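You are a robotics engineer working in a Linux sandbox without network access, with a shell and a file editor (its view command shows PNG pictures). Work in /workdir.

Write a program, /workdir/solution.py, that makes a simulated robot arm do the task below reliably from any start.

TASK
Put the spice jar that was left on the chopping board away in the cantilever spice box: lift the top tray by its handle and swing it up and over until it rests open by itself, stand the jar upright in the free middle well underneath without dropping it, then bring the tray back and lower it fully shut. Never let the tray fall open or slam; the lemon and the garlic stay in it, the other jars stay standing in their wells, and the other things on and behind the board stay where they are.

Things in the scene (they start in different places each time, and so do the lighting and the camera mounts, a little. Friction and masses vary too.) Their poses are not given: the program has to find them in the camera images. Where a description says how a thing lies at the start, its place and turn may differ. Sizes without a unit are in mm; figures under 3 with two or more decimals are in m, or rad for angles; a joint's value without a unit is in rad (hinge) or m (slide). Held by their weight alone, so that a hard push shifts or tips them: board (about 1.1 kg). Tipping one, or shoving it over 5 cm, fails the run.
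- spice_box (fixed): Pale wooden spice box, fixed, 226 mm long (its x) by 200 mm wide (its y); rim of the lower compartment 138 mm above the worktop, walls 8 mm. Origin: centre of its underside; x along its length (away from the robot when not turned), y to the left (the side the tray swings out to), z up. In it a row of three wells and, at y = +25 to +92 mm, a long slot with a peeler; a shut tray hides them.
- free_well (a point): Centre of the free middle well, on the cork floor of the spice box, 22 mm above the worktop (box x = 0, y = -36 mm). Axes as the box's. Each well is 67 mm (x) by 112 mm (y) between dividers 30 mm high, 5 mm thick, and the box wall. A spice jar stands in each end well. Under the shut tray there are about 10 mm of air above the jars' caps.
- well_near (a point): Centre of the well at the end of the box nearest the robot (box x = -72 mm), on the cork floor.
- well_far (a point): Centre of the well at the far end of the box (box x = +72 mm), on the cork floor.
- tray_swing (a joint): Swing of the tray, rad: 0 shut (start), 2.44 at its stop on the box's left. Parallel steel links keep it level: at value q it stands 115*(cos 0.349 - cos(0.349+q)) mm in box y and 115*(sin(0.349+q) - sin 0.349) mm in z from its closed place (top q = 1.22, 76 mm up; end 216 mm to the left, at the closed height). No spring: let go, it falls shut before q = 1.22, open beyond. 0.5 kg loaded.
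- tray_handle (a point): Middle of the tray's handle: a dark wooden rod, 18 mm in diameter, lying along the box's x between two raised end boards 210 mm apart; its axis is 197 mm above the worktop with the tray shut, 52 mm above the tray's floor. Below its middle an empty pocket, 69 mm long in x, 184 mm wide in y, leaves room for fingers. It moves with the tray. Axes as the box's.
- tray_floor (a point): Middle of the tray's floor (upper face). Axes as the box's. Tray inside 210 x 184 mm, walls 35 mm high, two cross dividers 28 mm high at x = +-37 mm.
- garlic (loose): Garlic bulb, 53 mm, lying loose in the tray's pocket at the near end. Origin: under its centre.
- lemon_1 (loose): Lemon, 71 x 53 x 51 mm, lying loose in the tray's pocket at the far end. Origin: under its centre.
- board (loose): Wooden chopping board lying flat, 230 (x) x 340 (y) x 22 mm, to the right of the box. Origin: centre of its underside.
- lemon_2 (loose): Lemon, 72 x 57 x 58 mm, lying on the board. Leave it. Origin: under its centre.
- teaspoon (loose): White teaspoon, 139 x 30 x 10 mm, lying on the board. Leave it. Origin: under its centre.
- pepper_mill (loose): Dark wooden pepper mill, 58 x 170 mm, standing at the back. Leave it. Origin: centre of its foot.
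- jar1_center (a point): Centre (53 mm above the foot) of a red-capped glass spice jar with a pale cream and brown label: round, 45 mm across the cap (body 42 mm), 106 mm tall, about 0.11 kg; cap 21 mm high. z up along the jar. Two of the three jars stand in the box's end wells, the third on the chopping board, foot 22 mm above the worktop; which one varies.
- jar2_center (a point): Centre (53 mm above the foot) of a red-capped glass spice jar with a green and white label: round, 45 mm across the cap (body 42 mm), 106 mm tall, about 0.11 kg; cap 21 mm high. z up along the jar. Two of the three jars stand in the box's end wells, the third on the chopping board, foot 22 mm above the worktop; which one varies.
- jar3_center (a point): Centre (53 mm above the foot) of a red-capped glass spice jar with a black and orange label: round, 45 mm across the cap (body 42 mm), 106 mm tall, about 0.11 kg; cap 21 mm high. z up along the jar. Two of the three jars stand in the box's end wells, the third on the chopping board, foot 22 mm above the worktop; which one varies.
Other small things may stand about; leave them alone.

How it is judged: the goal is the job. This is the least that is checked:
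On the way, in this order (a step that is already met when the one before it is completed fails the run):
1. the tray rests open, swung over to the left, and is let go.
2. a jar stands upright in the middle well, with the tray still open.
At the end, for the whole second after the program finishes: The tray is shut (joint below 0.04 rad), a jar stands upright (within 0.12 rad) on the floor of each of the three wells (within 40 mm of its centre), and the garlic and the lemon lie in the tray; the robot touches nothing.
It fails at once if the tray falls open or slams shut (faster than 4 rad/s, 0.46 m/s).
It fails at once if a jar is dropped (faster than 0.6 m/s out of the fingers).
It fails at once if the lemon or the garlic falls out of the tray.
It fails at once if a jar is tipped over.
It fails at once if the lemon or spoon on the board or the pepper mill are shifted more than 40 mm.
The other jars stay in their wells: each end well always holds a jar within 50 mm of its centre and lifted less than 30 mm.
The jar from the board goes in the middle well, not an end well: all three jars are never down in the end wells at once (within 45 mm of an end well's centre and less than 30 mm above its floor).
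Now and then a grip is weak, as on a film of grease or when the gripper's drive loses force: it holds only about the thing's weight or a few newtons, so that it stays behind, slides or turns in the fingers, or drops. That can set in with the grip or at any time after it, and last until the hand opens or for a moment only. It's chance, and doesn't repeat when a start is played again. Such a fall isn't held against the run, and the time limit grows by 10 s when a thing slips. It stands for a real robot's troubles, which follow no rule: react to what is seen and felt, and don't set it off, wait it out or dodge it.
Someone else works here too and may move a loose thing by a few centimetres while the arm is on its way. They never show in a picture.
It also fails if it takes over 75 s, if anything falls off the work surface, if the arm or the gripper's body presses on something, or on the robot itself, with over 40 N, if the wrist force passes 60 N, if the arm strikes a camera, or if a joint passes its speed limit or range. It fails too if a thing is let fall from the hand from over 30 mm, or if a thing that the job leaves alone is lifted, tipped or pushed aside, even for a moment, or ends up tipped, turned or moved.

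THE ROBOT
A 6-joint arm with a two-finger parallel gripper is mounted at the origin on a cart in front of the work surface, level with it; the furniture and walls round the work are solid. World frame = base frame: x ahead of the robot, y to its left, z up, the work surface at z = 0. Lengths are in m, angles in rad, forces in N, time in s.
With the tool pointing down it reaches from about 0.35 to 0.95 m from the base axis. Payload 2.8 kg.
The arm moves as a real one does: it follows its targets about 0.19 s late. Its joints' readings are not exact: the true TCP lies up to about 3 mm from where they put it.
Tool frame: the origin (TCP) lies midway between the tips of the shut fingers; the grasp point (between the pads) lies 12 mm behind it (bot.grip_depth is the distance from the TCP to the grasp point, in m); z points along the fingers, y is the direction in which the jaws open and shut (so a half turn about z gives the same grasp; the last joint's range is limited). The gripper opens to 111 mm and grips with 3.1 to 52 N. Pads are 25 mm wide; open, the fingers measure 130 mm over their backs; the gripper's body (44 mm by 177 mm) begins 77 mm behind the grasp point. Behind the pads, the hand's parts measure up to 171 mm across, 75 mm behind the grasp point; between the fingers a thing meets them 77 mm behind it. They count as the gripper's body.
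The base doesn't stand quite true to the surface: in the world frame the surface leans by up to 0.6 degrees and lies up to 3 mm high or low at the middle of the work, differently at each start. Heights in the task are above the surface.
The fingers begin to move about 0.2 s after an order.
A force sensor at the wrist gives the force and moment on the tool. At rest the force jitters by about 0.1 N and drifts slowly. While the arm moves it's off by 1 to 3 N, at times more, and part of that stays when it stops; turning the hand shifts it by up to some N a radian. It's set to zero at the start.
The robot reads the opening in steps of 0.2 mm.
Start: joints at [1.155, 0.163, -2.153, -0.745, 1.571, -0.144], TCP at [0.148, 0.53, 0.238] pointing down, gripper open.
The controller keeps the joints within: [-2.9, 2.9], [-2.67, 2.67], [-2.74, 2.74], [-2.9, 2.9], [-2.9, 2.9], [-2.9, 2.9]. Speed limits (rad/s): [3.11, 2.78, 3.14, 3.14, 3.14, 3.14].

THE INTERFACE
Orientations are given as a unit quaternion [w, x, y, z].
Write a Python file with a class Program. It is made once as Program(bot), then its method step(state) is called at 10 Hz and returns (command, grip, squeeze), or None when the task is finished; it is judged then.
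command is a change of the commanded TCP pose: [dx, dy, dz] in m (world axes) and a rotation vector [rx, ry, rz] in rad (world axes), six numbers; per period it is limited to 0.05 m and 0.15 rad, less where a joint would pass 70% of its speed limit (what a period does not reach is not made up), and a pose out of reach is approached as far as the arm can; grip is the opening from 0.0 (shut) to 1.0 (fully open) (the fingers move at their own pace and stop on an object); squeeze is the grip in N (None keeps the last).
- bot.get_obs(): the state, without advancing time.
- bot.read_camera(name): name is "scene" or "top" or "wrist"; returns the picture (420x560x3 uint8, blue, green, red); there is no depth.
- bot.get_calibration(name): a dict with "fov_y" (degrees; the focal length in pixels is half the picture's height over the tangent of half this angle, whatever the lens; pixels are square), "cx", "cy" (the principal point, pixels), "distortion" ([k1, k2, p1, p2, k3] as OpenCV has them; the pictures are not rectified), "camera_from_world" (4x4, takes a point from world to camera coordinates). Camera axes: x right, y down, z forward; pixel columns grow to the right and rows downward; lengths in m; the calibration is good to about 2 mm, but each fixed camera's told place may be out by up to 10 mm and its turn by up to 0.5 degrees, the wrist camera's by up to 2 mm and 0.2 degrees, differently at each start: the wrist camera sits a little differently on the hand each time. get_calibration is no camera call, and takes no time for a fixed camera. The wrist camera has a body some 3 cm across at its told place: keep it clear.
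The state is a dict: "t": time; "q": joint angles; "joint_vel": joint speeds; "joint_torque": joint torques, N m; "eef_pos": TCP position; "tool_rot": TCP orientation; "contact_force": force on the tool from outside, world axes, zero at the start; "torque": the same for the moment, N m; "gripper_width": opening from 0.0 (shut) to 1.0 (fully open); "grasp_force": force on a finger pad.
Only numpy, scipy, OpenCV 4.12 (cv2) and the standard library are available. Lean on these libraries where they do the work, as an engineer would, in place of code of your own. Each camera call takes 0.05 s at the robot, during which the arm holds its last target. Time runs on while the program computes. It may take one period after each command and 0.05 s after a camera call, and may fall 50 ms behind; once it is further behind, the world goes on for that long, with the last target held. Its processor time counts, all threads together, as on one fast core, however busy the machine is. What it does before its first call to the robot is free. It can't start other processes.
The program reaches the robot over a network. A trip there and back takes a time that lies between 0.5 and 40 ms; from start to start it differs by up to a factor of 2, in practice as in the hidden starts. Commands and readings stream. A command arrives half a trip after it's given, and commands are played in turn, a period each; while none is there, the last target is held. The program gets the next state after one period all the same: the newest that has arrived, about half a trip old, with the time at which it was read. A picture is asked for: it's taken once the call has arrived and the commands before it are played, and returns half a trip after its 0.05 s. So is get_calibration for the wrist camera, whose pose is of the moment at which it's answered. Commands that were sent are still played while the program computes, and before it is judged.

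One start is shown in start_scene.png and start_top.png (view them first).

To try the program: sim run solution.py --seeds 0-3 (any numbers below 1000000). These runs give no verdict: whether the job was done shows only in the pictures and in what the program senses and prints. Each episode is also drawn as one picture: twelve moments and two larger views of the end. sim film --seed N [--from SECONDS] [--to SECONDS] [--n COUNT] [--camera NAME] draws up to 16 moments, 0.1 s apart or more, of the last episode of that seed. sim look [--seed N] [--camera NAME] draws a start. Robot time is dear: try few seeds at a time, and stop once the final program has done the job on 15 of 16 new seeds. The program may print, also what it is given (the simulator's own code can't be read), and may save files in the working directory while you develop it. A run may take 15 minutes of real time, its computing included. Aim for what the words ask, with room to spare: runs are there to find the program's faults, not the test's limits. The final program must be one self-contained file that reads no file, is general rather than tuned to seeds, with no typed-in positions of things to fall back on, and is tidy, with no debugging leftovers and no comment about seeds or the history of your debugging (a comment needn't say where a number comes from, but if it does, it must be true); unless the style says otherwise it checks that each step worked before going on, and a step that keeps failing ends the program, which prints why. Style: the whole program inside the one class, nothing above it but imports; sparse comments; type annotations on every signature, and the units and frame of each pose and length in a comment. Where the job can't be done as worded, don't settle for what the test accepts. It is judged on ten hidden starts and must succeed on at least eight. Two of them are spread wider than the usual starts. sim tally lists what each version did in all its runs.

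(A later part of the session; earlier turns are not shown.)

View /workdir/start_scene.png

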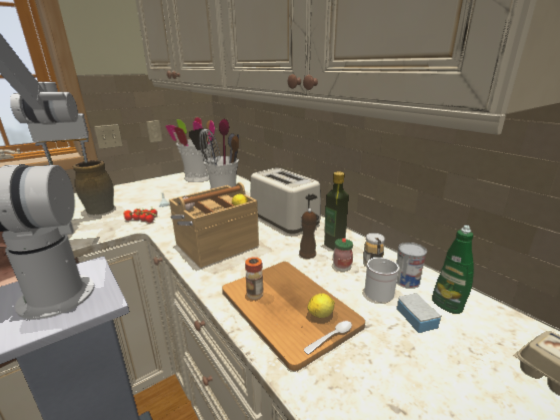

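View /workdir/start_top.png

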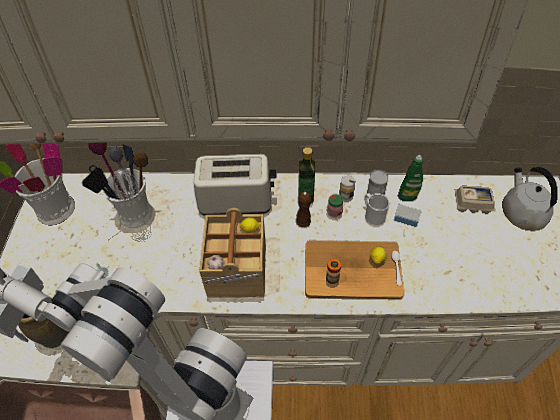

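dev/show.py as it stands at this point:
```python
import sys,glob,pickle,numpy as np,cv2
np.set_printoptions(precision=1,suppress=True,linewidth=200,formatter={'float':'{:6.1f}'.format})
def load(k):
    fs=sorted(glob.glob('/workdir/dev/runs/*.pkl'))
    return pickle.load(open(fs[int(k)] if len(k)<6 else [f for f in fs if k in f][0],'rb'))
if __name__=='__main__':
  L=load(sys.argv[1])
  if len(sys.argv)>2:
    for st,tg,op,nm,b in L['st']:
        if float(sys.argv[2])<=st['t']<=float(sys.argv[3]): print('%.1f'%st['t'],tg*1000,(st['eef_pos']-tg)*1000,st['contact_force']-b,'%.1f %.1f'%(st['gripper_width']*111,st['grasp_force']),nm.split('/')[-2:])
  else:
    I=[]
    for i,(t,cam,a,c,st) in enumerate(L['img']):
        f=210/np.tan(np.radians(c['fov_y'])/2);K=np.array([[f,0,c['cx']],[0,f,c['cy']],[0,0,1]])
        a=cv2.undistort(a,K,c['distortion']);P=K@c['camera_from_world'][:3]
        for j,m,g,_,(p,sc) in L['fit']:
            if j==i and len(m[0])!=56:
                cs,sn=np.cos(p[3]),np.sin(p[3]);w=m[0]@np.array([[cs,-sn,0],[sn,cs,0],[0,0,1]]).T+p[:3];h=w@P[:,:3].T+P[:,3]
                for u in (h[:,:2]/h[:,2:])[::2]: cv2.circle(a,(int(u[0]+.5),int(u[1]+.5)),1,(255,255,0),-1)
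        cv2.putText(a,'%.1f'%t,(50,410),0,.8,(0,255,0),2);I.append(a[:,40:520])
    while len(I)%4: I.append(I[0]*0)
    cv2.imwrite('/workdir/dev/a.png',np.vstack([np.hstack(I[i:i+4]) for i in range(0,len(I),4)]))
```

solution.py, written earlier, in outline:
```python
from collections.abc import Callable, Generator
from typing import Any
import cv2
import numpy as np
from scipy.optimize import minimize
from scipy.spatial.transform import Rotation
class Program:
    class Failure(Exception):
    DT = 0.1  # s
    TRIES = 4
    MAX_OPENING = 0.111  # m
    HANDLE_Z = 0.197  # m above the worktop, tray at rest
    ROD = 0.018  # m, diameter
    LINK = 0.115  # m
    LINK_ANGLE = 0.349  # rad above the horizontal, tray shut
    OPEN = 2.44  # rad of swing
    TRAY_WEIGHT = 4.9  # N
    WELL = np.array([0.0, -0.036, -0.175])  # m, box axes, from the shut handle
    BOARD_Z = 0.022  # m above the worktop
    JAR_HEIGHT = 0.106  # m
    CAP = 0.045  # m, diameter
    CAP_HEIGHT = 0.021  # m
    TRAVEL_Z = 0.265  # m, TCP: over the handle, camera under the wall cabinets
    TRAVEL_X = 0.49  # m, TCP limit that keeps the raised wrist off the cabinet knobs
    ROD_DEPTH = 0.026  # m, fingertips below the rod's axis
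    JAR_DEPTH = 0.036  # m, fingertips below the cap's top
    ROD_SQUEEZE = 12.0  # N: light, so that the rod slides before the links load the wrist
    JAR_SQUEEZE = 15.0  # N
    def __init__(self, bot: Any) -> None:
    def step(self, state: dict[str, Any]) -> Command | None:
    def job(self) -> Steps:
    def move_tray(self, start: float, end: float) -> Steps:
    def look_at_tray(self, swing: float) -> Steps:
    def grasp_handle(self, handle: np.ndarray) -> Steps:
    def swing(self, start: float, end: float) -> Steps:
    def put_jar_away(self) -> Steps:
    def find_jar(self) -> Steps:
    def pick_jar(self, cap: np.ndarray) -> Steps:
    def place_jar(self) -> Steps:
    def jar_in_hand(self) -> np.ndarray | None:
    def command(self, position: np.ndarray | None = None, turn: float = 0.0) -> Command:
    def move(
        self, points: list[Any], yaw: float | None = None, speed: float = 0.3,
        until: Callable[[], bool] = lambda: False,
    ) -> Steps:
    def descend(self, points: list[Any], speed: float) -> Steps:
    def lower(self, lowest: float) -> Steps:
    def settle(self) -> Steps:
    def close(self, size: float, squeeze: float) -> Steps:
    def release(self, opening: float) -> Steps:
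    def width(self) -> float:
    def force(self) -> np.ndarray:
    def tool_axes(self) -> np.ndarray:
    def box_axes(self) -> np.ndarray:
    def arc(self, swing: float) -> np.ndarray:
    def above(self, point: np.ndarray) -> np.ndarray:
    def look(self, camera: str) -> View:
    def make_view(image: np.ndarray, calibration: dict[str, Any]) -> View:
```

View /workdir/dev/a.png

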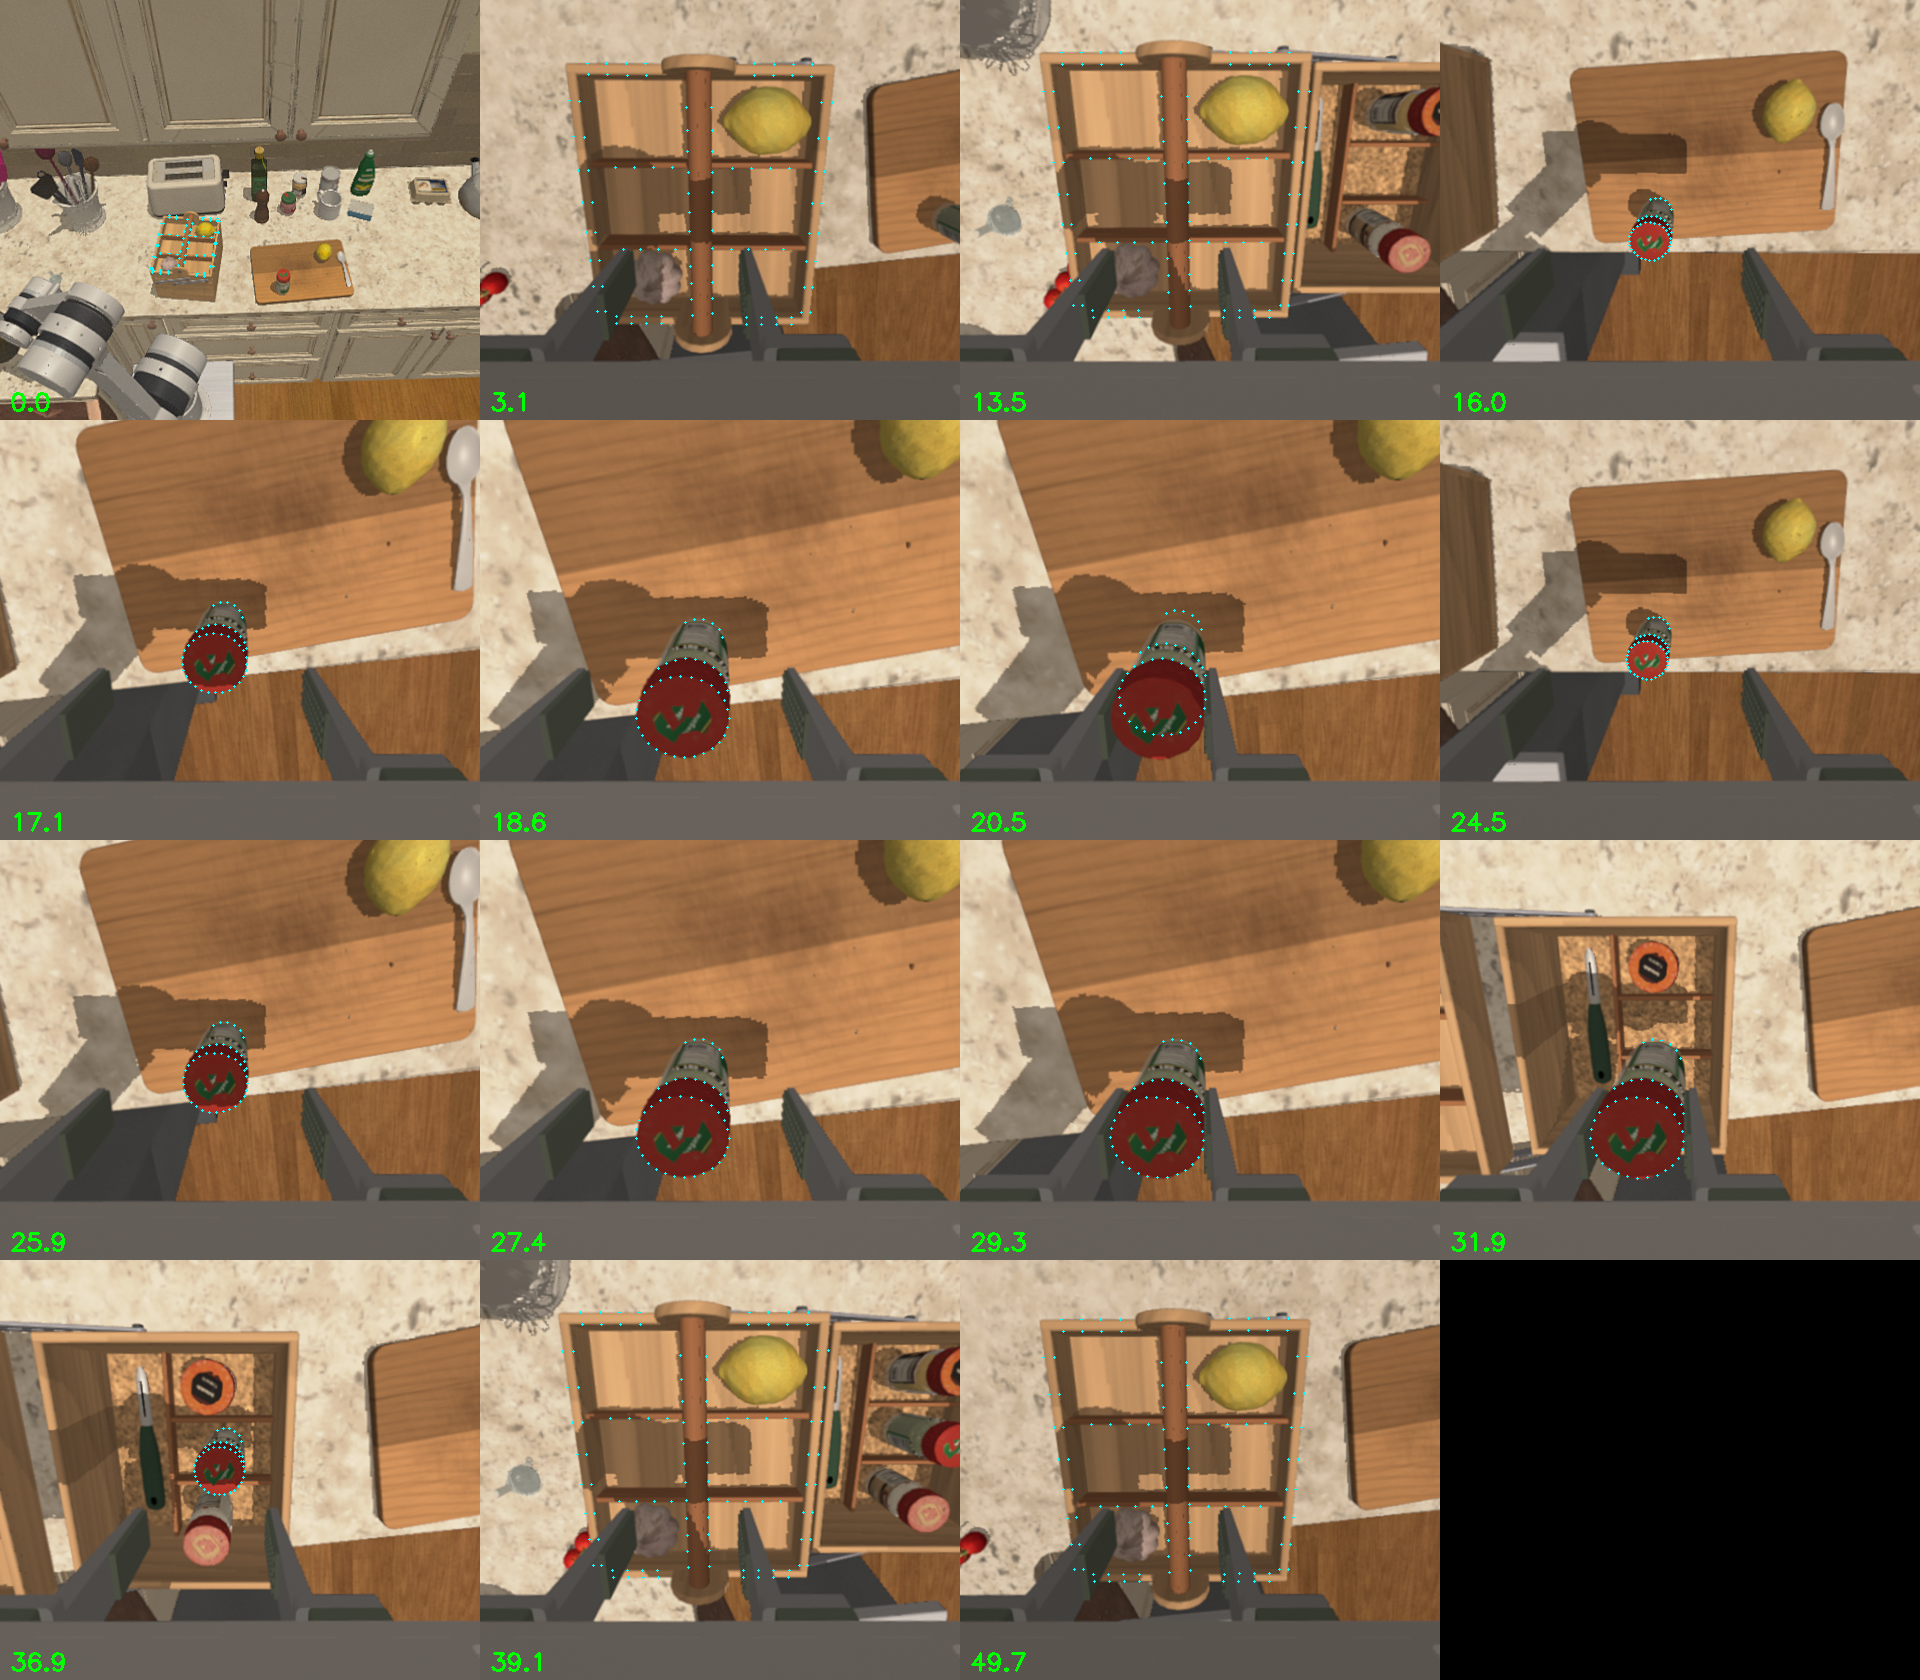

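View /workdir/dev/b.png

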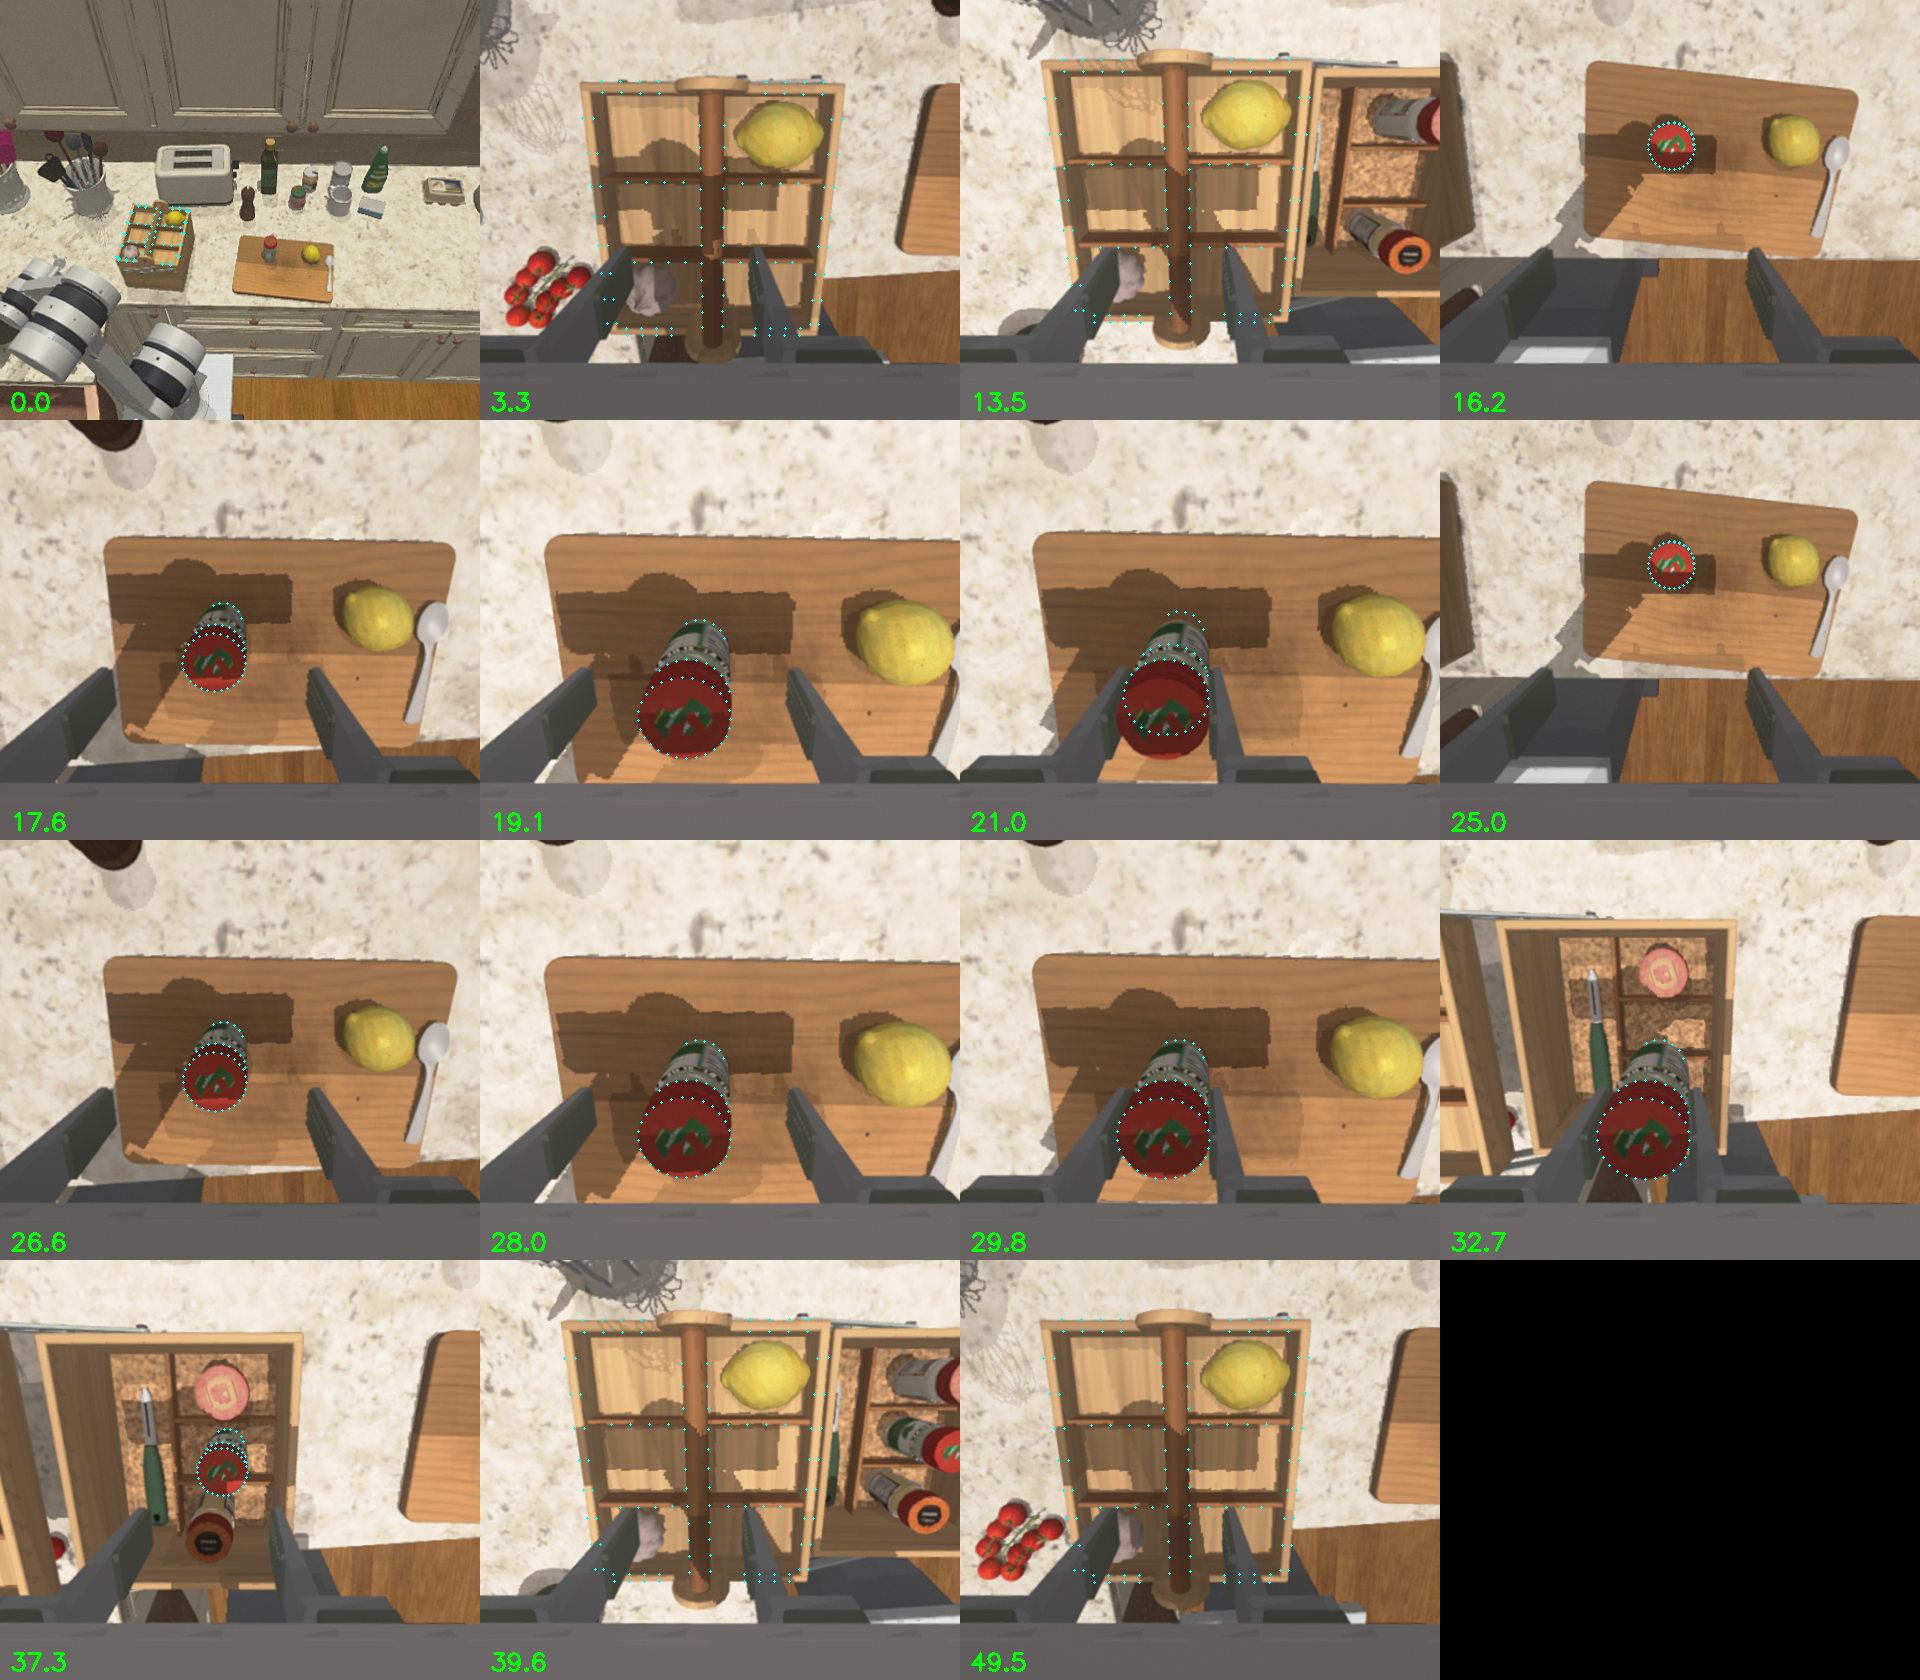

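```bash
cd /workdir; for i in $(seq 34 99); do p=$(sim look --seed $i --camera top | awk '{print $2}'); mv $p dev/top_$i.png; done; cd dev; cat > t3.py <<'E'
import sys; sys.path.insert(0,'/workdir')
from show import *; from solution import Program
np.set_printoptions(formatter=None,precision=3)
cal=pickle.load(open(sorted(glob.glob('v_*'))[0],'rb'))['top'][1]
cc=cv2.connectedComponentsWithStats; M=[]
def spy(m): M.append(m.copy()); return cc(m)
cv2.connectedComponentsWithStats=spy
R=[]
for i in range(10,100):
    p=Program.__new__(Program); im=cv2.imread(f'top_{i}.png'); v=p.make_view(im,cal); p.look=lambda c:v
    sc=[]; f=p.fit
    def fit(*a): r=f(*a); sc.append(r[1]); return r
    p.fit=fit
    try: p.survey()
    except Exception as e: print(i,e); R.append((0,i,im,M[-1])); continue
    a=np.sort(cc(M[-1])[2][1:,4])*16e-6
    R.append((a[-2:].sum(),i,im,M[-1],sc[0],p.box,p.board,a))
R.sort(key=lambda r:r[0])
for r in R[:10]+R[-3:]: print(r[1],*r[4:])
G=[r for r in R if r[0]]
print(min(r[4] for r in G),np.min([r[5] for r in G],0),np.max([r[5] for r in G],0),np.min([r[6] for r in G],0),np.max([r[6] for r in G],0))
I=[np.vstack([r[2][160:330,110:435],cv2.cvtColor(r[3][::-1,::-1]*255,8)]) for r in R[:12]+R[-3:]]
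cv2.imwrite('a.png',np.vstack([np.hstack(I[i:i+5]) for i in (0,5,10)]))
E
python3 t3.py
```

View /workdir/dev/a.png

```text
19 0.43599754571914673 [ 0.459  0.134  0.197 -0.131] [ 0.448 -0.289  0.022] [0.041 0.064]
71 0.43063077330589294 [0.491 0.046 0.197 0.015] [ 0.469 -0.369  0.022] [0.036 0.069]
20 0.47521474957466125 [ 0.462 -0.073  0.197  0.05 ] [ 0.444 -0.48   0.022] [0.049 0.058]
35 0.4720257520675659 [ 0.461 -0.057  0.197  0.155] [ 0.447 -0.469  0.022] [0.036 0.072]
85 0.4617099463939667 [ 0.435  0.073  0.197 -0.001] [ 0.449 -0.305  0.022] [0.038 0.071]
79 0.36950647830963135 [ 0.459 -0.118  0.197 -0.18 ] [ 0.409 -0.465  0.022] [0.044 0.065]
81 0.41837432980537415 [ 0.496 -0.047  0.197  0.036] [ 0.459 -0.448  0.022] [0.042 0.068]
69 0.44477343559265137 [0.444 0.142 0.197 0.085] [ 0.436 -0.434  0.022] [0.04  0.071]
63 0.42632225155830383 [ 0.461  0.131  0.197 -0.004] [ 0.438 -0.333  0.022] [0.042 0.07 ]
54 0.47336289286613464 [ 0.453 -0.02   0.197  0.04 ] [ 0.448 -0.414  0.022] [0.042 0.07 ]
51 0.5264895558357239 [ 0.489  0.083  0.197 -0.087] [ 0.457 -0.282  0.022] [0.066 0.074]
46 0.5176568627357483 [ 0.476 -0.135  0.197  0.051] [ 0.469 -0.504  0.022] [0.07  0.074]
43 0.5466866493225098 [ 0.469 -0.037  0.197  0.149] [ 0.472 -0.398  0.022] [0.074 0.077]
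0.36950647830963135 [ 0.428 -0.142  0.197 -0.213] [0.501 0.206 0.197 0.191] [ 0.409 -0.504  0.022] [ 0.486 -0.236  0.022]
```

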